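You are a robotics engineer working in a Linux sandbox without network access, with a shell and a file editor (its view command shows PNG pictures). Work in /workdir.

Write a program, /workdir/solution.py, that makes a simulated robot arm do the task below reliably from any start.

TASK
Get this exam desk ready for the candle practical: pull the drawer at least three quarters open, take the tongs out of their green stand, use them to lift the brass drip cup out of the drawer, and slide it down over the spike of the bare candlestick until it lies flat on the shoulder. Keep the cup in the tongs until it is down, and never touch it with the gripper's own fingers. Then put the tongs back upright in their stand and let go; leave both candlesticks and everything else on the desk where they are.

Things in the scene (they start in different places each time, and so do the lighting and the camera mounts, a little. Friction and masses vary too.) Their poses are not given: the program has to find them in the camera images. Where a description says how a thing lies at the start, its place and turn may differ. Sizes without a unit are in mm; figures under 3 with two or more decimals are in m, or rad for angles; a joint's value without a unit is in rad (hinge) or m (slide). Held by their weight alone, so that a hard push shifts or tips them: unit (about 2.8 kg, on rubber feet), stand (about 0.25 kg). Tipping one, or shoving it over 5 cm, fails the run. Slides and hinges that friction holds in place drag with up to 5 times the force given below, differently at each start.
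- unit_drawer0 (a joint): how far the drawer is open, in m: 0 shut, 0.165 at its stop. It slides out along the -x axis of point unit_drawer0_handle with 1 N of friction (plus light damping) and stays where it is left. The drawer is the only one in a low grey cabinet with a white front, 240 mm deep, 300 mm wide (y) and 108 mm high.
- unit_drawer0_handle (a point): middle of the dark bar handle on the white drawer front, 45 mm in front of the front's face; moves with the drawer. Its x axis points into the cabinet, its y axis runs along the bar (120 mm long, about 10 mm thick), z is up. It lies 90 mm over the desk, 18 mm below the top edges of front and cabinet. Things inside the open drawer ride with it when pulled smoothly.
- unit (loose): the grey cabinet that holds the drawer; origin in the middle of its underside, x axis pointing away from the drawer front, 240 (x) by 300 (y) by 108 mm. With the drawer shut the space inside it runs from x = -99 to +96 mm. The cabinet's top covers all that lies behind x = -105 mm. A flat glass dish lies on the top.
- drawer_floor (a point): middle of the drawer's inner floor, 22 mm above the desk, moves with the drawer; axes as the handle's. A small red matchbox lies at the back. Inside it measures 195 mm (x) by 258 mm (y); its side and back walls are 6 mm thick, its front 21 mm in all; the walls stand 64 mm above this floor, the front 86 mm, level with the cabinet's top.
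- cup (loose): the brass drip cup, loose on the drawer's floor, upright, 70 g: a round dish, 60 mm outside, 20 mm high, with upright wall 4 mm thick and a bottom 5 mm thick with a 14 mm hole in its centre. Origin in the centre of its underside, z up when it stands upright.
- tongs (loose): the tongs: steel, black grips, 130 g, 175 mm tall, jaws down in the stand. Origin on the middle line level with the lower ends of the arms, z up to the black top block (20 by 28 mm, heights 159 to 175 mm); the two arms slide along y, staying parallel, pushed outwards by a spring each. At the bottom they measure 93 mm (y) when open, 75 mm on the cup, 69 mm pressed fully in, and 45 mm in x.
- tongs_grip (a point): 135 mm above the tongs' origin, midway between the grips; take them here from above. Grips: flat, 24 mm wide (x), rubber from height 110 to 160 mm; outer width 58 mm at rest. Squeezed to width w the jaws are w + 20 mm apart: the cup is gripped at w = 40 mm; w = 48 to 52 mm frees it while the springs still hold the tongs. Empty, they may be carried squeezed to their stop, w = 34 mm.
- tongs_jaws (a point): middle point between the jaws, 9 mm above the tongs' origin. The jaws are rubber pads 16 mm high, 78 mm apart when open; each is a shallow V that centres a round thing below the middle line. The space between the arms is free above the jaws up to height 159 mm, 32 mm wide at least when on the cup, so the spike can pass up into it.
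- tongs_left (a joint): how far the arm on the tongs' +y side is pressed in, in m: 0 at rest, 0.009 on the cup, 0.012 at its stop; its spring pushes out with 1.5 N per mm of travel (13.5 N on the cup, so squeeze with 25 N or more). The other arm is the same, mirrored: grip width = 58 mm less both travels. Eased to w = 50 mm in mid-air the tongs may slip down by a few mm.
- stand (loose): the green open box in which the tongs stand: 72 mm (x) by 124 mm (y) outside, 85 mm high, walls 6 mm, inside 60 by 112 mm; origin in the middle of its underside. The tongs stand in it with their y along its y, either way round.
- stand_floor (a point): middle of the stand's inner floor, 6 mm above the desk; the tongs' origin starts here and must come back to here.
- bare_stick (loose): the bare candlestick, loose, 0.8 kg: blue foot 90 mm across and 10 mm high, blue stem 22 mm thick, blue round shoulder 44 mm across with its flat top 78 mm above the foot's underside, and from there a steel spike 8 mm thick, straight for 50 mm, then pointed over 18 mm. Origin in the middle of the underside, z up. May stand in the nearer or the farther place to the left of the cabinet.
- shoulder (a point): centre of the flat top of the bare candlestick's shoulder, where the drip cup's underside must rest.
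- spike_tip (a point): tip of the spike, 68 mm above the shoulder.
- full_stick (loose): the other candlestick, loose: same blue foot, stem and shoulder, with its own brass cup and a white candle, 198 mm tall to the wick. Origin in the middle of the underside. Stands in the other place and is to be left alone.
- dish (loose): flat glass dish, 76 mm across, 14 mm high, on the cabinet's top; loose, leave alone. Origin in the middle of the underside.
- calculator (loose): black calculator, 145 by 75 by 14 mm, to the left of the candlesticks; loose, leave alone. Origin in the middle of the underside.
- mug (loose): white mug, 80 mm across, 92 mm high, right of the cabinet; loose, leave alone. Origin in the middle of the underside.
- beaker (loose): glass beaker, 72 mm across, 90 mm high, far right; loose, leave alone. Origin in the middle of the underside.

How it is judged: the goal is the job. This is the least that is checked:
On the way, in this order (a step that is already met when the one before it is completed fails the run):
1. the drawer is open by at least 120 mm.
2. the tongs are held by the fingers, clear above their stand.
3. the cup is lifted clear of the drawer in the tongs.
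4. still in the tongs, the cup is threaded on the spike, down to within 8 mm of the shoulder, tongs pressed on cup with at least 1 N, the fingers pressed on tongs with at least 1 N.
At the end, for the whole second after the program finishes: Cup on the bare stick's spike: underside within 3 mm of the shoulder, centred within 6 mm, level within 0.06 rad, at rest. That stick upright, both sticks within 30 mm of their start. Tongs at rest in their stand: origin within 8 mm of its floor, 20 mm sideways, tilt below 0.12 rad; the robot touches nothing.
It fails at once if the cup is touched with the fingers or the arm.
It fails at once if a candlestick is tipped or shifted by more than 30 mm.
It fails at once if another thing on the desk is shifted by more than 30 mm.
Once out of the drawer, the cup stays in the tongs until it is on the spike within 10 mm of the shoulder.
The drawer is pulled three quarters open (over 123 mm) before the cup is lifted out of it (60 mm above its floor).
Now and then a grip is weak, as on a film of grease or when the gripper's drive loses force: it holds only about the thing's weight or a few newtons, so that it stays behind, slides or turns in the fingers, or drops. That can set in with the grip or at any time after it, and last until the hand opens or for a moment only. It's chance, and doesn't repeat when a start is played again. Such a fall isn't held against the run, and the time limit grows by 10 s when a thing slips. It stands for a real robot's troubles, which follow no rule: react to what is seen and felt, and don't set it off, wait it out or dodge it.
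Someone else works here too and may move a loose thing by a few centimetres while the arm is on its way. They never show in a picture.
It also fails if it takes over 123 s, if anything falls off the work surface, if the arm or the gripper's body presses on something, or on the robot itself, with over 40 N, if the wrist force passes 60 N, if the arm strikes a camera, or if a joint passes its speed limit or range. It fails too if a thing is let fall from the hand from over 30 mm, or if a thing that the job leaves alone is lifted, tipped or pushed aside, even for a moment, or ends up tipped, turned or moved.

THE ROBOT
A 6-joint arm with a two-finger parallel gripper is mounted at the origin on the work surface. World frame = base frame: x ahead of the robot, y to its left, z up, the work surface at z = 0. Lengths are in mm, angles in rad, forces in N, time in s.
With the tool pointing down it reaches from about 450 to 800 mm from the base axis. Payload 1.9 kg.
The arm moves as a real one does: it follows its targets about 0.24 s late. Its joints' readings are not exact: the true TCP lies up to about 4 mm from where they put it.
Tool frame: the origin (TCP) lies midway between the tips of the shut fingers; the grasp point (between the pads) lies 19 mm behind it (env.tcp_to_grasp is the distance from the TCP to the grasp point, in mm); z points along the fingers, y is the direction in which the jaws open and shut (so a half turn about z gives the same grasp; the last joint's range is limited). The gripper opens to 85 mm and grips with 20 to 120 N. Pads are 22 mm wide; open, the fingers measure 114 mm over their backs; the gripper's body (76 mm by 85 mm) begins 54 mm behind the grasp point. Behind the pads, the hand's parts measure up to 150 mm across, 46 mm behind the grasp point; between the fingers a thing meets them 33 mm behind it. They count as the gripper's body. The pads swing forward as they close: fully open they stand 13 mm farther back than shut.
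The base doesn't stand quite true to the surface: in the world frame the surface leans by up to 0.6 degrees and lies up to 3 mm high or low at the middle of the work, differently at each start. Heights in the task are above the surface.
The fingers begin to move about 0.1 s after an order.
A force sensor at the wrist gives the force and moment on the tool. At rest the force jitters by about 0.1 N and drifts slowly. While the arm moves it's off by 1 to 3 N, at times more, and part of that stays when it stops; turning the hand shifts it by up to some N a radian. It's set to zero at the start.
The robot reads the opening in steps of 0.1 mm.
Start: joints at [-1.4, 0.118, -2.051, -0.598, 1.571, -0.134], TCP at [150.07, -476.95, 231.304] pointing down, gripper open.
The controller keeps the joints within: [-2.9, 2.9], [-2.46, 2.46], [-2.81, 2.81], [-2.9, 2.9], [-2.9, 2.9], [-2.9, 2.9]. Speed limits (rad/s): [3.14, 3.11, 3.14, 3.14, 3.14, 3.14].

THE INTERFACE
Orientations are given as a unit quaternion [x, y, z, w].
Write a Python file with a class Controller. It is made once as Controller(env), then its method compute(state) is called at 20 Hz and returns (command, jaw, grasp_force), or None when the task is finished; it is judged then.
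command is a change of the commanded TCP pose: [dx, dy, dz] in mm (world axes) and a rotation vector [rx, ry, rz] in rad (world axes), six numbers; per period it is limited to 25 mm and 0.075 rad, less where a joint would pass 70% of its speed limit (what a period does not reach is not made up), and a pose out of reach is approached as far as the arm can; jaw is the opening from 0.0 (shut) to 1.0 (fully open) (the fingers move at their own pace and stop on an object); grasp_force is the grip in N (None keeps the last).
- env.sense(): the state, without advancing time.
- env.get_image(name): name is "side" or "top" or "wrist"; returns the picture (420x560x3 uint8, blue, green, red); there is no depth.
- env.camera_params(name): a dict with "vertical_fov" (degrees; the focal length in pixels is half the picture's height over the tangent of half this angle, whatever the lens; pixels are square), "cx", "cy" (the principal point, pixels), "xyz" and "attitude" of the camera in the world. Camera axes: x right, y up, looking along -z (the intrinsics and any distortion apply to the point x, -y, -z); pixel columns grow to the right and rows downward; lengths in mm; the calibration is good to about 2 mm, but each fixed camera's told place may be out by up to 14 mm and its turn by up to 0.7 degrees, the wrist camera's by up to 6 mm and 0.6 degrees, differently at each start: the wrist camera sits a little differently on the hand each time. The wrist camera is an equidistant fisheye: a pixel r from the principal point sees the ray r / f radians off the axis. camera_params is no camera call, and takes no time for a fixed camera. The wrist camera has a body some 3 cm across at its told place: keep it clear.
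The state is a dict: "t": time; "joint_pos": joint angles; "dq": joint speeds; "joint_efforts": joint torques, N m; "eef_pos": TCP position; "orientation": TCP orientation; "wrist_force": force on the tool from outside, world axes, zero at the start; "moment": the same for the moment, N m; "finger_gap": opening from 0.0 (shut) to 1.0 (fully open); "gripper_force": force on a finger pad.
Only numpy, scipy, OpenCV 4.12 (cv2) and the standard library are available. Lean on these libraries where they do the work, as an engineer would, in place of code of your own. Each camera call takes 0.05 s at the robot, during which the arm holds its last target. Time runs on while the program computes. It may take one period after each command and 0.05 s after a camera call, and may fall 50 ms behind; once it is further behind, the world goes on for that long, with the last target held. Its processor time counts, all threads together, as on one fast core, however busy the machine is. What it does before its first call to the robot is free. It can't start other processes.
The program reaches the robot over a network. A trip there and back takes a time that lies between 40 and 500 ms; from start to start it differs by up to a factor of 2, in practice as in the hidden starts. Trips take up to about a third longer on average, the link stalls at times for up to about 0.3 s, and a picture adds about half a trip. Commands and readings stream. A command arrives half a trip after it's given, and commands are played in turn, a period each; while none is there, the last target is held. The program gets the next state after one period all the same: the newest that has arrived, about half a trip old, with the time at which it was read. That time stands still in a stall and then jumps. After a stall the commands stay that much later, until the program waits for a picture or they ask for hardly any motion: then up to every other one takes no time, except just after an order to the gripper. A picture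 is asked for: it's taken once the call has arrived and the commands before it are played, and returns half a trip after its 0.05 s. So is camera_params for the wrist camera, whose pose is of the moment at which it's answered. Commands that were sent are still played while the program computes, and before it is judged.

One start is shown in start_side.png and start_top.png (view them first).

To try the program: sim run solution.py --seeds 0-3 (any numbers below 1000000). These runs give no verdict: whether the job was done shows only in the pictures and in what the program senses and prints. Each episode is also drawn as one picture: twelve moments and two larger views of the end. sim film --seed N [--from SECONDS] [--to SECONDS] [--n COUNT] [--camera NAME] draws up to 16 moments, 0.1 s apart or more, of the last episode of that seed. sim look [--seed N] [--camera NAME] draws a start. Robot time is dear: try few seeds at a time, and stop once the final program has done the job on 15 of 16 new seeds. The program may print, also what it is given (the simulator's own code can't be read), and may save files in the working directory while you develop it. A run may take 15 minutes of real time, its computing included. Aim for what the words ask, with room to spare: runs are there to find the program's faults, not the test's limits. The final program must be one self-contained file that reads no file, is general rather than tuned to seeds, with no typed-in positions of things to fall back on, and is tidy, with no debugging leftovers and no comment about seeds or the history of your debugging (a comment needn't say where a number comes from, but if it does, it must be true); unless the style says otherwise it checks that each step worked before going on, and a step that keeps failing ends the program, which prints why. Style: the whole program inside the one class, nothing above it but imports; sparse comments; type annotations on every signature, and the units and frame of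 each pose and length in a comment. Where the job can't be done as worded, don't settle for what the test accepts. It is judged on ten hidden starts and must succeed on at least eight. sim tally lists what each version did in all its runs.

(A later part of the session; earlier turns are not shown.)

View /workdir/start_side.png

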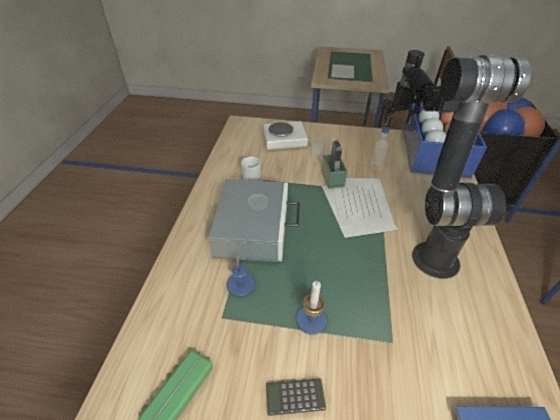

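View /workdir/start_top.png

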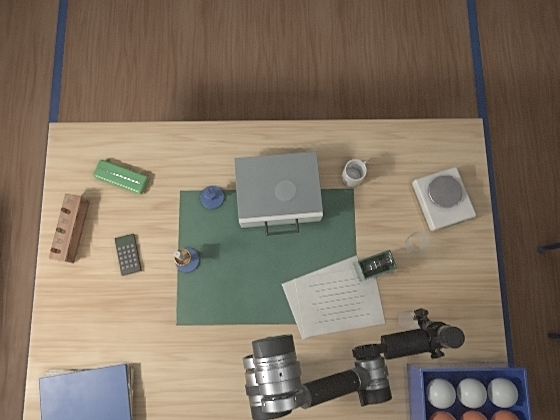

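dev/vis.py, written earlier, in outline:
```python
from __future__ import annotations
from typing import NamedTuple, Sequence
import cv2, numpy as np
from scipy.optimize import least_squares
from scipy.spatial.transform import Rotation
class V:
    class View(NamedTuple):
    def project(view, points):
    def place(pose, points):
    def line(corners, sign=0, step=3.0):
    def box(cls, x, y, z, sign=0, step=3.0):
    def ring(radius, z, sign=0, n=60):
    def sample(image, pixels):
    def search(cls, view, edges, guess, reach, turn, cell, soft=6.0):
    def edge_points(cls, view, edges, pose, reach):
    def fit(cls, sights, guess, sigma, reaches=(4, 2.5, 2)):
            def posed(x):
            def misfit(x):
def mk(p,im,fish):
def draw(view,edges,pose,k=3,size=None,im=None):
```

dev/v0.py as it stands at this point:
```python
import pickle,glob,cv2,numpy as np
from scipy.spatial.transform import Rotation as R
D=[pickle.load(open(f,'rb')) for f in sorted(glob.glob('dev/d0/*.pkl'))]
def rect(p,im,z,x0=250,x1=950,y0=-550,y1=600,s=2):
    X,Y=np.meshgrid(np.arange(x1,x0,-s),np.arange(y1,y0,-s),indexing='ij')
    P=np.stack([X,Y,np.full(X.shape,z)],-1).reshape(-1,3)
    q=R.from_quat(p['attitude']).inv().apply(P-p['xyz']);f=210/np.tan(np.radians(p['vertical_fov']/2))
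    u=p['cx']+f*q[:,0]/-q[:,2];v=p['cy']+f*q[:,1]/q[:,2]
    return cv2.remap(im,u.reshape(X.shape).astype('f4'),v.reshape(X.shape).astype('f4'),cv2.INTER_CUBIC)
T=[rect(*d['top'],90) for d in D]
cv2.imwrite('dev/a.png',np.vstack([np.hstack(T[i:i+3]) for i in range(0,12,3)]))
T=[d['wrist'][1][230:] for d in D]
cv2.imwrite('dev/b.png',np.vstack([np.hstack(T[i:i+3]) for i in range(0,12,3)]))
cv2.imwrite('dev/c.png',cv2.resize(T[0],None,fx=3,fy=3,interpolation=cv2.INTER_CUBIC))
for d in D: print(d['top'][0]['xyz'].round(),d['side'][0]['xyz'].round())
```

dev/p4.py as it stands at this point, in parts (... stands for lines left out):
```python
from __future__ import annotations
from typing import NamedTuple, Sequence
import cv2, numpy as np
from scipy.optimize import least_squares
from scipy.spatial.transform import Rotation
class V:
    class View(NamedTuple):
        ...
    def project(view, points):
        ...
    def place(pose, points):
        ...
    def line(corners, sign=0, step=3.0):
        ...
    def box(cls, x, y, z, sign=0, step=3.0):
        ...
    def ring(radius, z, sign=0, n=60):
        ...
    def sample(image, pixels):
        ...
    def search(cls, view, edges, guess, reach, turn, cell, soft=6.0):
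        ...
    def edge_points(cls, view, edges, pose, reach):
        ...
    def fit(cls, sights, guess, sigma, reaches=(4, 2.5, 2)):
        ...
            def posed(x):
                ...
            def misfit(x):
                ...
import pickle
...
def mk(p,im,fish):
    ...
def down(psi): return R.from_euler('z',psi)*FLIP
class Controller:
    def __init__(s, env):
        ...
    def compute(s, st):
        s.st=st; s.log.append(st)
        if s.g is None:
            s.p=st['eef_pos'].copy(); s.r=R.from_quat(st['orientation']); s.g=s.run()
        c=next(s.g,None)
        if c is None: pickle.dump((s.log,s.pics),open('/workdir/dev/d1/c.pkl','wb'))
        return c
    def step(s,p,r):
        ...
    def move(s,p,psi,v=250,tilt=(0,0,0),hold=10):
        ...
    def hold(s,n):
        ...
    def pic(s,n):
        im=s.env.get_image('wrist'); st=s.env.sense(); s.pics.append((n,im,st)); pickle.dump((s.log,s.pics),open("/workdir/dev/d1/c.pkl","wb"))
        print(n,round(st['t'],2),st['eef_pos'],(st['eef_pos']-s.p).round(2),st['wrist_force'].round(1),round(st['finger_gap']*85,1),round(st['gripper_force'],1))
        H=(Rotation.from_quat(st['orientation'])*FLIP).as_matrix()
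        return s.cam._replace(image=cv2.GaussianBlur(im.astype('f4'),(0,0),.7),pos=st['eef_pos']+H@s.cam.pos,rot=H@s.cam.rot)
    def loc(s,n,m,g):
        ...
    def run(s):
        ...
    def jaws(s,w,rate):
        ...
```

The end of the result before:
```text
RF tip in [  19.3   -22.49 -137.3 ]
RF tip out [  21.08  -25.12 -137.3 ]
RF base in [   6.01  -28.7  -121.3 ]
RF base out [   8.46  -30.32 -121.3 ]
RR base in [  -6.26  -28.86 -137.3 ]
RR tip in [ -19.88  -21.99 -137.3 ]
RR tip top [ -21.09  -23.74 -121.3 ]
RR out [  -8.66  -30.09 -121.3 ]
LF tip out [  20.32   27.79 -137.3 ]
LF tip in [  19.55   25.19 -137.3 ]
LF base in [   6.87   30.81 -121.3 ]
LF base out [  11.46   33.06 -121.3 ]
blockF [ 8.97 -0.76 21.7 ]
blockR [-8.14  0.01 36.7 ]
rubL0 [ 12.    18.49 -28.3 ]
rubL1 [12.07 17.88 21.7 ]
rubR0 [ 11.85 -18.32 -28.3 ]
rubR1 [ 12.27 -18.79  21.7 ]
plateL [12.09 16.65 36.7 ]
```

```bash
cd /workdir; cat > solution.py <<'E'
from __future__ import annotations

from collections import deque
from typing import Any, Callable, Generator, NamedTuple, Sequence

import cv2
import numpy as np
from scipy.optimize import least_squares
from scipy.spatial import ConvexHull
from scipy.spatial.transform import Rotation


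class Controller:
    """Opens the drawer, carries the drip cup to the bare candlestick in the tongs, and stows them.

    Everywhere lengths are in mm, angles in rad, forces in N and times in s.
    World frame: the robot's base frame.
    Hand frame: origin at the TCP, x towards the wrist camera, z from the fingers to the wrist.
    A pose is [x, y, z, roll, pitch, yaw], in the world frame unless its comment says otherwise.
    An edge model has rows [point, tangent, sign] in the thing's own frame; sign is +1 where the
    picture is brighter to the right of the tangent, -1 where it is darker, and 0 if unknown.
    """

    Order = tuple[np.ndarray, float, float]
    Steps = Generator[Order, None, Any]

    PERIOD = 0.05
    TRIES = 4
    HAND_FROM_TOOL = Rotation.from_euler("x", np.pi)

    # Finger openings, mm. The tongs are never driven onto their stop at 34.
    OPEN, AROUND_BAR, TONGS_FREE, TONGS_REST, EASED, CARRY, ON_CUP = 85.0, 28.0, 63.0, 58.0, 50.0, 37.0, 36.0
    BAR_FORCE, TONGS_FORCE = 20.0, 28.0

    GRIP_HEIGHT = 135.0  # TCP above the tongs' origin when they are taken, mm
    TRAVEL_HEIGHT = 220.0  # world z of the tongs' origin that clears the candle, mm
    STAND_FLOOR, SHOULDER, SPIKE_TIP = 6.0, 78.0, 146.0  # above the thing's underside, mm
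    PULL, LEAST_PULL, ENOUGH_PULL = 157.0, 138.0, 128.0  # drawer travel, mm
    LEAST_REACH = 345.0  # from the base axis at the handle's height, mm

    class Fault(Exception):
        """A step did not work; it may be tried again."""

    class Stuck(Exception):
        """The job cannot go on."""

    class View(NamedTuple):
        image: np.ndarray
        pos: np.ndarray  # camera centre in the world or hand frame, mm
        rot: np.ndarray  # camera axes as columns, in the same frame
        focal: float  # pixels
        centre: np.ndarray  # pixels
        fisheye: bool

    def __init__(self, env: Any) -> None:
        self.env = env
        self.build_models()
        self.state = env.sense()
        self.forces = deque(maxlen=4)
        self.pos = np.array(self.state["eef_pos"], float)  # commanded TCP, world frame, mm
        self.rot = self.hand_rot(self.state)  # commanded hand frame in the world
        self.width, self.force = self.OPEN, self.BAR_FORCE
        self.camera = None  # wrist camera in the hand frame
        self.cabinet = self.handle = self.stand = self.stick = self.cup = None  # world poses
        self.grip = None  # tongs' pose in the hand frame, less the pads' swing; None if not held
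        self.cup_offset = None  # cup's origin in the tongs' frame, mm; None if not held
        self.steps = self.job()

    def compute(self, state: dict) -> Controller.Order | None:
        self.state = state
        self.forces.append(np.asarray(state["wrist_force"]))
        try:
            return next(self.steps, None)
        except self.Stuck as why:
            print(f"Giving up: {why}")
            return None

    # ---------------------------------------------------------------- the job

    def job(self) -> Controller.Steps:
        for step in (self.survey, self.open_drawer, self.deliver_cup, self.stow_tongs):
            yield from self.attempt(step)
        print("Done: the cup lies on the shoulder and the tongs are in their stand.")

    def attempt(self, step: Callable[[], Controller.Steps]) -> Controller.Steps:
        for _ in range(self.TRIES):
            try:
                return (yield from step())
            except self.Fault as fault:
                why = f"{step.__name__}: {fault}"
                print(f"{self.state['t']:.1f} s, {why}")
        raise self.Stuck(f"it keeps failing in {why}")

    def survey(self) -> Controller.Steps:
        yield from self.hold(0.05)
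        self.calibrate_wrist()
        view = self.fixed_view("top")
        ahead = np.array([550.0, 0, 0, 0, 0, 0])  # middle of the arm's workspace
        unit, unit_score = self.search(view, self.unit_edges, ahead, (300, 400), 0.6, 6, 3)
        self.stand, stand_score = self.search(view, self.stand_edges, ahead, (300, 600), np.pi / 2, 4, 3)
        self.stick, stick_score = self.bare_foot(view, ahead, (330, 600))
        if min(unit_score, stand_score, stick_score) < 0.45:
            raise self.Fault("the top camera does not show the cabinet, the stand and the bare stick")
        self.handle = self.shifted(unit, (-165, 0, 90))
        self.cabinet = self.handle

    def open_drawer(self) -> Controller.Steps:
        opening = yield from self.inspect_drawer()
        if opening < self.ENOUGH_PULL:
            yield from self.pull_drawer(opening)
            opening = yield from self.inspect_drawer()
        if opening < self.ENOUGH_PULL:
            raise self.Fault(f"the drawer is only {opening:.0f} mm open")

    def inspect_drawer(self) -> Controller.Steps:
        """Updates the handle's and the cabinet's pose and returns the opening, mm."""
        yield from self.rise(190)
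        eye = self.shifted(self.handle, (45, 0, 115))
        yield from self.move(eye[:3], self.upright(eye[5] - np.pi / 2))
        view = yield from self.look()
        handle = self.locate(view, self.handle_edges, self.handle, (170, 80), 0.12, "the handle")
        self.cabinet = self.locate(view, self.cabinet_edges, self.cabinet + (self.handle is self.cabinet) * (handle - self.handle),
                                   (40, 40), 0.05, "the cabinet")
        self.handle = handle
        return float(self.local(self.handle, self.cabinet[:3])[0])

    def pull_drawer(self, opening: float) -> Controller.Steps:
        grasp = self.shifted(self.handle, (0, 0, -11))
        travels = np.arange(self.LEAST_PULL, self.PULL + 1) - opening
        radii = np.array([np.hypot(*self.shifted(grasp, (-travel, 0, 0))[:2]) for travel in travels])
        travel = travels[radii >= self.LEAST_REACH].max(initial=travels[0])
        self.width, self.force = self.AROUND_BAR, self.BAR_FORCE
        yield from self.move(grasp[:3] + (0, 0, 36), self.upright(grasp[5] - np.pi / 2), 150)
        yield from self.hold(0.2)
        if (yield from self.lower(36, 35, 10)):
            raise self.Fault("the fingers struck something on the way to the handle")
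        yield from self.hold(0.3)
        yield from self.set_width(0, 60)
        try:
            if not 5 < self.gap() < 16:
                raise self.Fault("the fingers did not close on the handle")
            yield from self.move(self.shifted(grasp, (-travel, 0, 0))[:3], speed=60, guard=25)
            self.handle = self.shifted(self.handle, (-travel, 0, 0))
            yield from self.hold(0.5)
        except self.Fault:
            yield from self.set_width(self.AROUND_BAR, 100)
            raise
        yield from self.set_width(self.AROUND_BAR, 100)

    def deliver_cup(self) -> Controller.Steps:
        if self.grip is None:
            yield from self.attempt(self.take_tongs)
        if self.cup_offset is None:
            yield from self.take_cup()
        yield from self.thread_cup()

    def take_tongs(self) -> Controller.Steps:
        tongs = yield from self.inspect_stand()
        grasp = self.shifted(tongs, (0, 0, self.GRIP_HEIGHT))
        yield from self.move(grasp[:3] + (0, 0, 50), self.upright(grasp[5]), 120)
        yield from self.move(grasp[:3], speed=55, guard=10)
        yield from self.hold(0.3)
        self.force = self.TONGS_FORCE
        yield from self.set_width(self.TONGS_FREE, 200, 0.1)
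        yield from self.set_width(self.TONGS_REST, 20, 0)
        self.grip = np.array([0, 0, -self.GRIP_HEIGHT - self.swing(self.TONGS_REST), 0, 0, 0])
        taken = self.grip
        yield from self.squeeze(self.CARRY)
        yield from self.move(self.pos + (0, 0, 55), speed=80)
        self.measure_grip((yield from self.look()))
        if abs(self.grip[2] - taken[2]) > 7 or abs(self.grip[4]) > 0.07:
            yield from self.set_tongs_down()
            raise self.Fault("the tongs slipped in the fingers")

    def inspect_stand(self) -> Controller.Steps:
        """With the hand empty: updates the stand's pose and returns that of the tongs in it."""
        yield from self.rise(225)
        self.width = self.OPEN
        for _ in range(3):
            eye = self.shifted(self.stand, (-25, 0, 225))
            yield from self.move(eye[:3], self.upright(eye[5]))
            view = yield from self.look()
            expected, self.stand = self.stand, self.locate(view, self.stand_edges, self.stand, (80, 80), 0.35, "the stand")
            if np.hypot(*(self.stand - expected)[:2]) < 25:
                break
        seat = self.shifted(self.stand, (0, 0, self.STAND_FLOOR))
        guess, score = self.search(view, self.tongs_top_edges, seat, (14, 14), 0.15, 0.7)
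        if score < 0.3:
            raise self.Fault("the tongs are not upright in their stand")
        return self.fit([(view, self.tongs_top_edges)], guess, (3, 3, 0, 0, 0, 0.01))[0]

    def take_cup(self) -> Controller.Steps:
        floor = self.shifted(self.handle, (140, 0, -68))
        yield from self.rise_tongs(135)
        yield from self.squeeze(self.CARRY)
        yield from self.carry(self.shifted(floor, (-30, 0, 113))[:3], floor[5])
        view = yield from self.look()
        self.measure_grip(view)
        self.cup = self.find_cup(view, floor, (80, 105))
        yaw = self.yaw_in_drawer()
        for _ in range(3):
            yield from self.carry(np.r_[self.cup[:2], self.tongs()[2]], yaw)
            yield from self.carry(self.cup[:3] + (0, 0, 30), yaw, 100)
            yield from self.squeeze(self.EASED)
            view = yield from self.look()
            self.measure_grip(view)
            expected, self.cup = self.cup, self.find_cup(view, self.cup, (50, 50))
            if np.hypot(*(self.cup - expected)[:2]) < 8:
                break
        yield from self.carry(self.cup[:3] + (0, 0, 27), yaw, 30)
        if (yield from self.lower(21, 15, 3)):
            raise self.Fault("the jaws came down on the cup")
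        if not (yield from self.lower(16, 5, 2.5)):
            raise self.Fault("the jaws did not reach the floor under the cup")
        if self.tongs()[2] - self.cup[2] > 11:
            raise self.Fault("the jaws came down on the cup")
        self.cup[2] = self.tongs()[2]
        yield from self.move(self.pos + (0, 0, 2.5))
        yield from self.squeeze(self.ON_CUP)
        self.cup_offset = np.array([0, 0, -2.5])
        yield from self.move(self.pos + (0, 0, 25), speed=50)
        self.measure_cup((yield from self.look()))

    def yaw_in_drawer(self) -> float:
        """The world yaw nearest to the drawer's at which the eased tongs clear its walls."""
        corners = np.array([(x * a, y * b, 0) for x, y in ((12, 43), (23, 34)) for a in (1, -1) for b in (1, -1)])  # tongs' frame, mm
        opening = self.local(self.handle, self.cabinet[:3])[0]
        clearances = {}
        for turn in (0, 0.4, -0.4, 0.8, -0.8, 1.2, -1.2, np.pi / 2):
            x, y, _ = self.local(self.handle, self.place(np.r_[self.cup[:5], self.handle[5] + turn], corners)).T
            clearances[turn] = min(x.min() - 66, 60 + opening - x.max(), 129 - np.abs(y).max(), 6)
        return self.handle[5] + max(clearances, key=clearances.get)

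    def thread_cup(self) -> Controller.Steps:
        yaw = self.handle[5] + np.pi / 2  # the tongs' narrow side faces the cabinet
        yield from self.rise_tongs(self.TRAVEL_HEIGHT)
        for _ in range(3):
            under_camera = self.stick[:2] - self.upright(yaw).apply(self.camera.pos)[:2]
            yield from self.carry(np.r_[under_camera, self.TRAVEL_HEIGHT], yaw)
            view = yield from self.look()
            self.measure_cup(view)
            expected, self.stick = self.stick, self.find_stick(view)
            if np.hypot(*(self.stick - expected)[:2]) < 12:
                break
        tip = self.place(self.stick, np.array([0, 0, self.SPIKE_TIP]))
        yield from self.carry(np.r_[tip[:2], self.TRAVEL_HEIGHT], yaw, 150, self.cup_offset)
        yield from self.carry(tip + (0, 0, 10), yaw, 100, self.cup_offset)
        view = yield from self.look()
        self.measure_cup(view)
        self.check_stick_unmoved(view)
        yield from self.carry(tip + (0, 0, 6), yaw, 30, self.cup_offset)
        if (yield from self.lower(22, 11, 4)) or (yield from self.lower(46, 28, 6)):
            raise self.Fault("the cup caught on the spike")
        if not (yield from self.lower(18, 5, 3)):
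            raise self.Fault("the cup did not reach the shoulder")
        height = self.place(self.tongs(), self.cup_offset)[2] - self.stick[2] - self.SHOULDER
        if height > 8:
            raise self.Fault(f"the cup stopped {height:.0f} mm above the shoulder")
        yield from self.hold(0.3)
        yield from self.squeeze(self.EASED)
        self.cup_offset = None
        yield from self.move(self.pos + (0, 0, 30), speed=45)
        yield from self.squeeze(self.CARRY, 0)
        view = yield from self.look()
        seat = self.shifted(self.stick, (0, 0, self.SHOULDER))
        self.cup = self.find_cup(view, seat, (20, 20))
        if np.hypot(*(self.cup - seat)[:2]) > 7:
            raise self.Stuck("the cup does not lie on the shoulder")

    def stow_tongs(self) -> Controller.Steps:
        if self.grip is not None:
            yield from self.put_tongs_in_stand()
        tongs = yield from self.inspect_stand()
        if np.hypot(*(tongs - self.stand)[:2]) > 13:
            raise self.Stuck("the tongs lean in their stand")

    def put_tongs_in_stand(self) -> Controller.Steps:
        yield from self.rise_tongs(self.TRAVEL_HEIGHT)
        yield from self.carry(np.r_[self.stand[:2], self.TRAVEL_HEIGHT], self.stand[5])
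        for _ in range(3):
            yield from self.carry(self.stand[:3] + (0, 0, 115), self.stand[5], 130)
            view = yield from self.look()
            self.measure_grip(view)
            expected, self.stand = self.stand, self.locate(view, self.stand_edges, self.stand, (70, 70), 0.35, "the stand", 0.35)
            if np.hypot(*(self.stand - expected)[:2]) < 5:
                break
        yield from self.carry(self.stand[:3] + (0, 0, 92), self.stand[5], 60)
        if (yield from self.lower(16, 16, 3)):
            raise self.Fault("the tongs struck the stand's rim")
        yield from self.set_tongs_down()

    def set_tongs_down(self) -> Controller.Steps:
        floor = self.stand[2] + self.STAND_FLOOR
        drop = max(self.tongs()[2] - floor - 6, 0)
        if not ((yield from self.lower(drop, 40, 4)) or (yield from self.lower(18, 6, 2.5))):
            raise self.Fault("the tongs did not reach the stand's floor")
        if self.tongs()[2] - floor > 12:
            raise self.Fault("the tongs caught on the stand")
        yield from self.squeeze(self.TONGS_REST, 0)
        yield from self.set_width(self.TONGS_FREE, 20, 0)
        yield from self.set_width(self.OPEN, 100)
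        self.grip = None

    # ---------------------------------------------------------------- motion

    def order(self, pos: np.ndarray, rot: Rotation) -> Controller.Order:
        """pos: TCP in the world frame, mm; rot: the hand frame in the world."""
        change = np.r_[pos - self.pos, (rot * self.rot.inv()).as_rotvec()]
        self.pos, self.rot = pos, rot
        return change, self.width / self.OPEN, self.force

    def hold(self, duration: float) -> Controller.Steps:
        for _ in range(round(duration / self.PERIOD)):
            yield self.order(self.pos, self.rot)

    def move(self, pos: np.ndarray, rot: Rotation | None = None, speed: float = 250, guard: float = np.inf) -> Controller.Steps:
        """Eases the TCP to pos (world frame, mm) at a mean speed in mm/s; guard: most change of force, N."""
        start, start_rot, rest_force = self.pos, self.rot, np.mean(self.forces, axis=0)
        turn = np.zeros(3) if rot is None else (rot * start_rot.inv()).as_rotvec()
        distance, angle = np.linalg.norm(pos - start), np.linalg.norm(turn)
        swept = np.arctan2(pos[1], pos[0]) - np.arctan2(start[1], start[0])
        if distance < 0.2 and angle < 0.002:
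            return
        duration = max(distance / speed, np.sqrt(distance / 250), angle / 0.85, abs(turn[2] - swept) / 1.1)
        for phase in np.linspace(0, np.pi, int(duration / self.PERIOD) + 3)[1:]:
            share = (1 - np.cos(phase)) / 2
            yield self.order(start + share * (pos - start), Rotation.from_rotvec(share * turn) * start_rot)
            if np.linalg.norm(self.forces[-1] - rest_force) > guard:
                yield from self.move(np.array(self.state["eef_pos"]))
                raise self.Fault("the hand met an unexpected force")

    def lower(self, depth: float, speed: float, limit: float) -> Controller.Steps:
        """Goes down by depth (mm) at speed (mm/s); stays at the contact and returns True if pushed up by limit (N)."""
        rest_force = np.mean(self.forces, axis=0)[2]
        count = int(np.ceil(depth / speed / self.PERIOD))
        for _ in range(count):
            yield self.order(self.pos - (0, 0, depth / count), self.rot)
            if self.forces[-1][2] - rest_force > limit:
                yield self.order(np.r_[self.pos[:2], min(self.state["eef_pos"][2], self.pos[2] + 20)], self.rot)
                return True
        return False

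    def rise(self, height: float) -> Controller.Steps:
        """Straight up until the TCP is at least at this world z, mm."""
        yield from self.move(np.r_[self.pos[:2], max(self.pos[2], height)], speed=170)

    def rise_tongs(self, height: float) -> Controller.Steps:
        """Straight up until the tongs' origin is at least at this world z, mm."""
        yield from self.rise(self.pos[2] + height - self.tongs()[2])

    def carry(self, target: np.ndarray, yaw: float, speed: float = 250, point: Sequence[float] = (0, 0, 0)) -> Controller.Steps:
        """Holds the tongs upright at a world yaw with their point (tongs' frame, mm) at target (world frame, mm)."""
        held = self.held_pose(self.width)
        rot = self.upright(yaw) * Rotation.from_euler("xyz", held[3:]).inv()
        yield from self.move(target - rot.apply(self.place(held, np.array(point))), rot, speed)

    def set_width(self, width: float, speed: float, wait: float = 0.5, follow: bool = False) -> Controller.Steps:
        """Ramps the opening to width (mm) at speed (mm/s); follow keeps the pads' height as they swing."""
        while self.width != width:
            before = self.width
            self.width = float(np.clip(width, before - speed * self.PERIOD, before + speed * self.PERIOD))
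            yield self.order(self.pos + (0, 0, follow * (self.swing(before) - self.swing(self.width))), self.rot)
        yield from self.hold(wait)

    def squeeze(self, width: float, wait: float = 0.4) -> Controller.Steps:
        if width != self.width:
            yield from self.set_width(width, 20, wait, True)

    @classmethod
    def swing(cls, width: float) -> float:
        """How far the pads stand behind their shut place at this opening, mm."""
        return 13 * (width / cls.OPEN) ** 2.7

    def gap(self) -> float:
        """The measured opening, mm."""
        return self.state["finger_gap"] * self.OPEN

    def held_pose(self, width: float) -> np.ndarray:
        """The tongs' pose in the hand frame at this opening (mm)."""
        return self.grip + (0, 0, self.swing(width), 0, 0, 0)

    def tongs(self) -> np.ndarray:
        """The held tongs' world pose at the commanded hand pose."""
        held = self.held_pose(self.width)
        return np.r_[self.pos + self.rot.apply(held[:3]), (self.rot * Rotation.from_euler("xyz", held[3:])).as_euler("xyz")]

    # ---------------------------------------------------------------- finding things

    def look(self) -> Controller.Steps:
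        """Returns a wrist view in the world frame, taken once the arm has come to rest."""
        yield from self.hold(0.45)
        for _ in range(3):
            image = self.env.get_image("wrist")
            self.state = self.env.sense()
            if np.abs(self.state["dq"]).max() < 0.03:
                break
            yield from self.hold(0.2)
        pos, rot = np.array(self.state["eef_pos"]), self.hand_rot(self.state)
        if np.linalg.norm(pos - self.pos) > 4 or (rot * self.rot.inv()).magnitude() > 0.02:
            self.pos, self.rot = pos, rot  # the controller dropped part of a command
        return self.camera._replace(image=self.smooth(image), pos=pos + rot.apply(self.camera.pos),
                                    rot=rot.as_matrix() @ self.camera.rot)

    def fixed_view(self, name: str) -> Controller.View:
        """A view in the world frame with the camera where it is told to be."""
        told, image = self.env.camera_params(name), self.env.get_image(name)
        focal = len(image) / 2 / np.tan(np.radians(told["vertical_fov"]) / 2)
        return self.View(self.smooth(image), np.array(told["xyz"]), Rotation.from_quat(told["attitude"]).as_matrix(),
                         focal, np.array([told["cx"], told["cy"]]), name == "wrist")

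    def calibrate_wrist(self) -> None:
        """Corrects the wrist camera's place on the hand by where it sees the open pads."""
        view = self.fixed_view("wrist")
        state = self.env.sense()
        rot = self.hand_rot(state).as_matrix()
        view = view._replace(image=cv2.morphologyEx(view.image, cv2.MORPH_CLOSE, np.ones((5, 5))),
                             pos=(view.pos - state["eef_pos"]) @ rot, rot=rot.T @ view.rot)
        guess, _ = self.search(view, self.pad_edges, np.zeros(6), (10, 10), 0, 0.7, 15)
        pads, quality = self.fit([(view, self.pad_edges)], guess, (5, 5, 5, 0, 0, 0.002), (9, 4, 2))
        if quality < 0.5:
            raise self.Fault("the wrist camera does not show the finger pads")
        self.camera = view._replace(pos=self.local(pads, view.pos), rot=self.upright(-pads[5]).as_matrix() @ view.rot)

    def locate(self, view: Controller.View, edges: np.ndarray, guess: np.ndarray, reach: tuple[float, float],
               turn: float, name: str, least: float = 0.45) -> np.ndarray:
        """The world pose of an upright thing within reach (world x and y, mm) and turn of guess."""
        pose, _ = self.search(view, edges, guess, reach, turn, 2)
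        pose, quality = self.fit([(view, edges)], pose, (10, 10, 3, 0, 0, 0.05), (6, 3, 2))
        if quality < least:
            raise self.Fault(f"{name} is not to be seen")
        return pose

    def find_cup(self, view: Controller.View, guess: np.ndarray, reach: tuple[float, float]) -> np.ndarray:
        """The world pose of the upright cup at the height of guess, within reach of it (world x and y, mm)."""
        pose, _ = self.search(view, self.cup_edges, guess, reach, 0, 1.2)
        pose, quality = self.fit([(view, self.cup_edges)], pose, (5, 5, 0.3, 0, 0, 0), (3, 2))
        if quality < 0.45:
            raise self.Fault("the cup is not to be seen")
        return pose

    def bare_foot(self, view: Controller.View, guess: np.ndarray, reach: tuple[float, float]) -> tuple[np.ndarray, float]:
        """The world pose and score of the fullest blue disc of a foot's size; a cup and candle hide part of one."""
        cell, half = 3.0, 21  # mm, cells
        blue = self.rectify(self.blueness(view), guess[:2], np.add(reach, half * cell), guess[2] + 15, cell) > 12
        radius = np.hypot(*np.mgrid[-half:half + 1, -half:half + 1]) * cell
        disc, around = radius < 42, (radius > 52) & (radius < 63)
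        template = disc / disc.sum() - around / around.sum()
        scores = cv2.matchTemplate(np.float32(blue), np.float32(template), cv2.TM_CCORR)
        _, score, _, at = cv2.minMaxLoc(scores)
        return np.r_[guess[:2] + (np.array(at) - np.array(scores.shape[::-1]) // 2) * cell, guess[2], 0, 0, 0], score

    def find_stick(self, view: Controller.View) -> np.ndarray:
        """The bare stick's world pose, from a view that looks nearly straight down its spike."""
        guess, _ = self.search(self.blueness(view), self.ring(45, 10, -1), self.stick, (70, 70), 0, 2)
        blue = self.blueness(view)
        foot = self.cylinder(view, guess, 45, (0, 10), -1)
        guess, quality = self.fit([(blue, foot)], guess, (10, 10, 3, 0, 0, 0))
        shoulder = self.sample(blue.image, self.project(view, self.place(guess, self.ring(15, self.SHOULDER)[:, :3]))[None])
        if quality < 0.4 or np.median(shoulder) < 8:
            raise self.Fault("the bare candlestick is not to be seen")
        spike = self.cylinder(view, guess, 4, (self.SHOULDER, self.SHOULDER + 50), 1)
        return self.fit([(blue, foot), (blue, spike), (view, self.ring(22, self.SHOULDER))], guess, (5, 5, 3, 0.01, 0.01, 0), (3, 2))[0]

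    def check_stick_unmoved(self, view: Controller.View) -> None:
        foot = self.cylinder(view, self.stick, 45, (0, 10), -1)
        towards_camera = self.local(self.stick, view.pos)[:2]
        foot = foot[foot[:, :2] @ towards_camera > 18 * np.linalg.norm(towards_camera)]
        pose, quality = self.fit([(self.blueness(view), foot)], self.stick, (5, 5, 0, 0, 0, 0))
        if quality < 0.4 or np.linalg.norm(pose - self.stick) > 3:
            raise self.Fault("the candlestick has been moved")

    def measure_grip(self, view: Controller.View) -> None:
        """Updates how the tongs sit between the pads: they can only slide, and turn about y."""
        if self.state["gripper_force"] < 1:
            self.grip = self.cup_offset = None
            raise self.Fault("the tongs are no longer in the fingers")
        view, width = self.camera._replace(image=view.image), self.gap()
        edges, sigma = self.held_tongs_edges(view, width), (3, 0, 4, 0, 0.03, 0)
        pose, quality = self.fit([(view, edges)], self.held_pose(width), sigma)
        if quality < 0.5:
            pose, quality = self.fit([(view, edges)], self.sweep_grip(view, edges), sigma, (3, 2))
        if quality < 0.35:
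            raise self.Fault("the tongs cannot be made out in the fingers")
        self.grip = pose - (0, 0, self.swing(width), 0, 0, 0)

    def sweep_grip(self, view: Controller.View, edges: np.ndarray) -> np.ndarray:
        """The best of all poses (hand frame) to which the tongs can slip."""
        pivot = np.array([0, 0, self.GRIP_HEIGHT + 15])  # tongs' frame, mm
        shifts = np.array([(x, 0, z) for x in np.arange(-6, 6.1, 1.5) for z in np.arange(-24, 28, 1.5)])  # of the pivot, hand frame, mm
        grey = cv2.GaussianBlur(view.image.mean(2), (0, 0), 1)
        slope = np.dstack([cv2.Sobel(grey, -1, *order, scale=1 / 8) for order in ((1, 0), (0, 1))])
        slope /= np.sqrt((slope ** 2).sum(2, keepdims=True) + 25)
        best, best_score = None, -np.inf
        for pitch in np.arange(-0.3, 0.31, 0.015):
            pose = np.r_[Rotation.from_euler("y", pitch).apply(-pivot), 0, pitch, 0]
            _, normal = self.edge_pixels(view, edges, pose)
            points = self.place(pose, edges[:, :3]) + shifts[:, None]
            pixels = self.project(view, points.reshape(-1, 3)).reshape(len(shifts), -1, 2)
            scores = (self.sample(slope, pixels) * normal * edges[:, 6:]).sum((1, 2))
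            if scores.max() > best_score:
                best, best_score = pose + np.r_[shifts[scores.argmax()], 0, 0, 0], scores.max()
        return best

    def measure_cup(self, view: Controller.View) -> None:
        """Updates the grip and the cup's place in the jaws."""
        self.measure_grip(view)
        view, held = self.camera._replace(image=view.image), self.held_pose(self.gap())
        guess, _ = self.search(view, self.cup_edges, self.shifted(held, self.cup_offset), (8, 5), 0, 1)
        pose, quality = self.fit([(view, self.cup_edges)], guess, (3, 3, 0.3, 0, 0, 0), (3, 2))
        if quality < 0.45 or self.gap() < self.ON_CUP + 1.2:
            self.cup_offset = None
            raise self.Fault("the cup is not in the jaws")
        self.cup_offset = self.local(held, pose[:3])

    # ---------------------------------------------------------------- edge models, mm

    def build_models(self) -> None:
        # Hand frame: the outline of the fully open pads.
        self.pad_edges = np.vstack([
            self.line([(10, 49, 14.8), (10, 44, 14.8)], -1, 0.7), self.line([(10, -44, 14.8), (10, -49, 14.8)], -1, 0.7),
            self.line([(7, 42.5, 14.8), (-9, 42.5, 14.8)], -1, 1.5), self.line([(-9, -42.5, 14.8), (7, -42.5, 14.8)], -1, 1.5),
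            self.line([(-10, 42.5, 18), (-10, 42.5, 32)], -1, 2), self.line([(-10, -42.5, 32), (-10, -42.5, 18)], -1, 2)])
        # Unit frame: its top with the drawer shut.
        self.unit_edges = np.vstack([self.box((-120, 120), (-150, 150), 108, 0, 6),
                                     self.line([(-105, -150, 108), (-105, 150, 108)], -1, 6)])
        # Handle frame: the bar, its posts and the top of the drawer's front.
        self.handle_edges = np.vstack([
            self.line([(30, 60, 0), (-5, 60, 0), (-5, -60, 0), (30, -60, 0)], 1),
            self.line([(30, -50, 0), (5, -50, 0), (5, 50, 0), (30, 50, 0)], 1),
            self.line([(45, 150, 18), (45, -150, 18)], -1, 6),
            self.line([(45, -150, 18), (60, -150, 18)], -1), self.line([(60, 150, 18), (45, 150, 18)], -1)])
        # The handle's frame with the drawer shut: the near end of the cabinet's top.
        self.cabinet_edges = self.line([(140, 150, 18), (60, 150, 18), (60, -150, 18), (140, -150, 18)], 0, 4)
        # Each in the thing's own frame.
        self.stand_edges = np.vstack([self.box((-30, 30), (-56, 56), 85, 1), self.box((-36, 36), (-62, 62), 85, 0, 6)])
        self.tongs_top_edges = np.vstack([self.box((-10, 10), (-14, 14), 175, 0, 1.5),
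                                          self.box((-12, 12), (25, 28), 175, 0, 1.5),
                                          self.box((-12, 12), (-28, -25), 175, 0, 1.5)])
        self.cup_edges = np.vstack([self.ring(30, 20), self.ring(26, 20), self.ring(7, 5, 0, 30)])

    def held_tongs_edges(self, view: Controller.View, width: float) -> np.ndarray:
        """Tongs' frame: the top block, the rubber grips and the jaw pads in sight, squeezed to width (mm)."""
        half, pose = width / 2, self.held_pose(width)
        parts = [self.line([(9, -11, 160), (9, 11, 160)], 1, 1), self.line([(-8.3, 11, 175), (-8.3, -11, 175)], 1, 1.5)]
        for side in (1, -1):
            parts.append(self.line([(12, side * (half + 0.3), 112), (12, side * (half + 0.3), 132)][::side], 1, 2))
            parts.append(self.line([(12, side * (half - 1), 112), (12, side * (half - 1), 158)][::-side], 1, 2.5))
        for front, side in ((1, 1), (1, -1), (-1, -1)):
            pad = [(front * x, side * (half + y), z) for x, y in ((6, 11.2), (19.8, 4.8), (21, 7.5), (7.2, 13.9)) for z in (1, 17)]
            parts.append(self.outline(view, pose, np.array(pad), 1, 2))
        return np.vstack(parts)

    @staticmethod
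    def line(corners: Sequence[Sequence[float]], sign: int = 0, step: float = 3.0) -> np.ndarray:
        corners, rows = np.asarray(corners, float), []
        for a, b in zip(corners[:-1], corners[1:]):
            length = np.linalg.norm(b - a)
            count = max(1, round(length / step))
            rows += [[*(a + (b - a) * (i + 0.5) / count), *((b - a) / length), sign] for i in range(count)]
        return np.array(rows)

    @classmethod
    def box(cls, x: tuple[float, float], y: tuple[float, float], z: float, sign: int, step: float = 3.0) -> np.ndarray:
        return cls.line([(x[i], y[j], z) for i, j in ((0, 0), (1, 0), (1, 1), (0, 1), (0, 0))], sign, step)

    @staticmethod
    def ring(radius: float, z: float, sign: int = 0, count: int = 60) -> np.ndarray:
        angle = np.linspace(0, 2 * np.pi, count, endpoint=False)
        cos, sin, one = np.cos(angle), np.sin(angle), np.ones(count)
        return np.c_[radius * cos, radius * sin, z * one, -sin, cos, 0 * one, sign * one]

    @classmethod
    def outline(cls, view: Controller.View, pose: np.ndarray, points: np.ndarray, sign: int, step: float) -> np.ndarray:
        """The silhouette of a convex body whose pose is in the view's frame; sign is +1 if it is the darker."""
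        hull = ConvexHull(cls.project(view, cls.place(pose, points))).vertices[::-1]
        return cls.line(points[np.r_[hull, hull[0]]], sign, step)

    @classmethod
    def cylinder(cls, view: Controller.View, pose: np.ndarray, radius: float, heights: tuple[float, float], sign: int) -> np.ndarray:
        return cls.outline(view, pose, np.vstack([cls.ring(radius, z, 0, 48)[:, :3] for z in heights]), sign, 10)

    # ---------------------------------------------------------------- matching models to pictures

    @classmethod
    def search(cls, view: Controller.View, edges: np.ndarray, guess: np.ndarray, reach: tuple[float, float],
               turn: float, cell: float, soft: float = 6.0) -> tuple[np.ndarray, float]:
        """Best pose (view's frame) and score within reach (x and y, mm) and turn of guess, on a grid of cell mm."""
        level = guess[2] + np.median(edges[:, 2])
        size = np.hypot(edges[:, 0], edges[:, 1]).max()
        half = int(size * 1.1 / cell) + 3
        flat = cv2.GaussianBlur(cls.rectify(view, guess[:2], np.add(reach, half * cell), level, cell), (0, 0), 0.8)
        gx, gy = (np.atleast_3d(cv2.Sobel(flat, -1, *order, scale=1 / 8)) for order in ((1, 0), (0, 1)))
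        power = (gx ** 2 + gy ** 2).mean(2) + soft ** 2
        field = np.dstack([gx.mean(2) / np.sqrt(power), gy.mean(2) / np.sqrt(power),
                           (gx ** 2 - gy ** 2).mean(2) / power, (2 * gx * gy).mean(2) / power])
        sign, unsigned = edges[:, 6], edges[:, 6] == 0
        best, best_score = guess, -np.inf
        for yaw in guess[5] + np.linspace(-turn, turn, 2 * int(np.ceil(turn * size / cell / 2)) + 1):
            pose = np.r_[guess[:5], yaw]
            rays = [cls.place(pose, edges[:, :3] + step * edges[:, 3:6]) - view.pos for step in (0, 1)]
            at, onward = (view.pos[:2] + ray[:, :2] * (level - view.pos[2]) / ray[:, 2:] for ray in rays)
            normal = np.arctan2(*(onward - at).T[::-1]) - np.pi / 2
            col, row = np.clip(np.rint((at - guess[:2]) / cell).astype(int) + half, 0, 2 * half).T
            template = np.zeros((2 * half + 1, 2 * half + 1, 4), np.float32)
            np.add.at(template, (row, col), np.c_[sign * np.cos(normal), sign * np.sin(normal),
                                                  unsigned * np.cos(2 * normal), unsigned * np.sin(2 * normal)])
            scores = cv2.matchTemplate(field, template / len(edges), cv2.TM_CCORR)
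            _, score, _, peak = cv2.minMaxLoc(scores)
            if score > best_score:
                pose[:2] += (np.array(peak) - np.array(scores.shape[::-1]) // 2) * cell
                best, best_score = pose, score
        return best, best_score

    @classmethod
    def fit(cls, sights: list[tuple[Controller.View, np.ndarray]], guess: np.ndarray, sigma: Sequence[float],
            reaches: Sequence[float] = (4, 2.5, 2)) -> tuple[np.ndarray, float]:
        """Refines a pose (views' frame) known to within sigma; also returns the share of edge points matched."""
        free = np.diag(sigma)[np.array(sigma) > 0]

        def misfit(change: np.ndarray) -> np.ndarray:
            return np.concatenate([((cls.project(view, cls.place(guess + change @ free, points)) - at) * normal).sum(1)
                                   for view, points, at, normal in matches])

        def cost(change: np.ndarray) -> np.ndarray:
            return np.r_[np.arcsinh(misfit(change) / 0.6), change]

        best = np.zeros(len(free))
        for reach in reaches:
            matches = [(view, *cls.match(view, edges, guess + best @ free, reach)) for view, edges in sights]
            best = least_squares(cost, best, loss="soft_l1", max_nfev=8, xtol=1e-3).x
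        return guess + best @ free, (np.abs(misfit(best)) < 0.9).sum() / sum(len(edges) for _, edges in sights)

    @classmethod
    def match(cls, view: Controller.View, edges: np.ndarray, pose: np.ndarray, reach: float) -> tuple[np.ndarray, ...]:
        """The model points with a picture edge within reach (pixels) across them, its pixels and its normals."""
        at, normal = cls.edge_pixels(view, edges, pose)
        steps = np.arange(-reach - 1, reach + 1.1, 0.5)
        profile = np.atleast_3d(cls.sample(view.image, at[:, None] + steps[:, None] * normal[:, None]))
        slope = profile[:, 2:] - profile[:, :-2]
        strength = np.where(edges[:, 6:] == 0, np.sqrt((slope ** 2).mean(2)), edges[:, 6:] * slope.mean(2))
        left, mid, right, steps = strength[:, :-2], strength[:, 1:-1], strength[:, 2:], steps[2:-2]
        peaks = mid * ((mid >= left) & (mid > right)) * np.exp(-0.5 * (steps / reach) ** 2)
        pick = np.arange(len(at)), peaks.argmax(1)
        shift = steps[pick[1]] + 0.25 * (right - left)[pick] / np.maximum((2 * mid - left - right)[pick], 1e-6)
        good = (peaks[pick] > 2.5) & ((at > 3) & (at < np.array(view.image.shape[1::-1]) - 4)).all(1)
        return edges[good, :3], (at + shift[:, None] * normal)[good], normal[good]

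    @classmethod
    def edge_pixels(cls, view: Controller.View, edges: np.ndarray, pose: np.ndarray) -> tuple[np.ndarray, np.ndarray]:
        at, onward = (cls.project(view, cls.place(pose, edges[:, :3] + step * edges[:, 3:6])) for step in (0, 1))
        return at, (onward - at)[:, ::-1] * (-1, 1) / (np.linalg.norm(onward - at, axis=1, keepdims=True) + 1e-9)

    @classmethod
    def rectify(cls, view: Controller.View, middle: np.ndarray, reach: np.ndarray, level: float, cell: float) -> np.ndarray:
        """The picture laid on the plane z = level around middle (view's frame, mm); columns run along x."""
        cols, rows = np.rint(reach / cell).astype(int)
        y, x = np.mgrid[-rows:rows + 1, -cols:cols + 1] * cell
        points = np.c_[x.ravel() + middle[0], y.ravel() + middle[1], np.full(x.size, level)]
        return cls.sample(view.image, cls.project(view, points).reshape(*x.shape, 2))

    @staticmethod
    def project(view: Controller.View, points: np.ndarray) -> np.ndarray:
        """Pixels of points given in the view's frame, mm."""
        ray = (points - view.pos) @ view.rot * (1, -1, -1)
        off_axis = np.hypot(ray[:, 0], ray[:, 1]) + 1e-9
        scale = np.arctan2(off_axis, ray[:, 2]) / off_axis if view.fisheye else 1 / ray[:, 2]
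        return view.centre + view.focal * scale[:, None] * ray[:, :2]

    @staticmethod
    def sample(image: np.ndarray, pixels: np.ndarray) -> np.ndarray:
        return cv2.remap(image, np.float32(pixels), None, cv2.INTER_LINEAR, borderMode=cv2.BORDER_REPLICATE)

    @staticmethod
    def smooth(image: np.ndarray) -> np.ndarray:
        return cv2.GaussianBlur(np.float32(image), (0, 0), 0.7)

    @staticmethod
    def blueness(view: Controller.View) -> Controller.View:
        return view._replace(image=np.maximum(view.image[..., 0] - view.image[..., 1:].max(2), -10))

    # ---------------------------------------------------------------- poses

    @staticmethod
    def place(pose: np.ndarray, points: np.ndarray) -> np.ndarray:
        """Takes points (mm) from a thing's own frame to the frame its pose is given in."""
        return Rotation.from_euler("xyz", pose[3:]).apply(points) + pose[:3]

    @staticmethod
    def local(pose: np.ndarray, points: np.ndarray) -> np.ndarray:
        """The inverse of place."""
        return Rotation.from_euler("xyz", pose[3:]).apply(points - pose[:3], inverse=True)

    @classmethod
    def shifted(cls, pose: np.ndarray, offset: Sequence[float]) -> np.ndarray:
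        """The pose moved by an offset in its own frame, mm."""
        return np.r_[cls.place(pose, np.array(offset, float)), pose[3:]]

    @staticmethod
    def upright(yaw: float) -> Rotation:
        return Rotation.from_euler("z", yaw)

    @classmethod
    def hand_rot(cls, state: dict) -> Rotation:
        """The hand frame in the world, as read."""
        return Rotation.from_quat(state["orientation"]) * cls.HAND_FROM_TOOL
E
cat > dev/off.py <<'E'
import sys;sys.path.insert(0,'/workdir')
import pickle,glob,time,numpy as np,cv2
from solution import Controller as C
from vis import draw,tile
from scipy.spatial.transform import Rotation
np.set_printoptions(precision=2,suppress=True,linewidth=200)
D=[pickle.load(open(f,'rb')) for f in sorted(glob.glob('dev/d0/*.pkl'))]
class Env:
    def __init__(s,d):s.d=d
    def sense(s):return s.d['st']
    def camera_params(s,n):return s.d[n][0]
    def get_image(s,n):return s.d[n][1]
of=C.fit.__func__;os_=C.search.__func__;T=[]
def fit(cls,si,*a,**k):
    p,q=of(cls,si,*a,**k);print('   fit',p[:3],np.degrees(p[3:]),round(q,2));T.append(draw(si[-1][0],np.vstack([e for v,e in si]),p,3,(150,190)));return p,q
def search(cls,*a,**k):
    t=time.time();p,q=os_(cls,*a,**k);print('   search',p[:3],np.degrees(p[5]).round(1),round(q,2),round(time.time()-t,2));return p,q
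C.fit=classmethod(fit);C.search=classmethod(search)
if __name__=='__main__':
    for d in D[::-1]:
        c=C(Env(d));list(c.survey());print(c.stick,c.bare_foot(c.fixed_view('top'),np.array([550.,0,0,0,0,0]),(330,600))[1])
    T.clear()
    l,pics=pickle.load(open('dev/d1/c.pkl','rb'))
    def W(n):
        _,im,st=[p for p in pics if p[0]==n][0];c.state=st;r=c.hand_rot(st);print(n)
        return c.camera._replace(image=c.smooth(im),pos=st['eef_pos']+r.apply(c.camera.pos),rot=r.as_matrix()@c.camera.rot)
    g0=np.array([0,0,-139.6,0,0,0])
    for n in 'firm lifted drawer eased2'.split(): c.grip=g0;c.measure_grip(W(n));print(c.grip)
    for n in 'cup stick3'.split(): c.grip=g0;c.cup_offset=np.array([0,0,-3.5]);c.measure_cup(W(n));print(c.grip,c.cup_offset)
    t=time.time();c.grip=g0;print(c.sweep_grip(c.camera._replace(image=W('cup').image),c.held_tongs_edges(c.camera,39)),time.time()-t)
    c.stick=c.find_stick(W('stick1'));c.check_stick_unmoved(W('stick3'))
    v=W('stand');s=c.locate(v,c.stand_edges,c.stand,(80,80),.35,'');g,_=c.search(v,c.tongs_top_edges,c.shifted(s,(0,0,6)),(14,14),.15,.7);c.fit([(v,c.tongs_top_edges)],g,(3,3,0,0,0,.01))
    c.locate(W('lifted'),c.stand_edges,c.stand,(80,80),.35,'')
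    v=W('open');c.locate(v,c.handle_edges,c.handle,(170,80),.12,'');c.locate(v,c.cabinet_edges,c.handle,(40,40),.05,'')
    for n in 'drawer eased2'.split(): c.find_cup(W(n),np.array([520,100,23.,0,0,0]),(80,105))
    tile([t for t in T],5)
E
python3 dev/off.py
```

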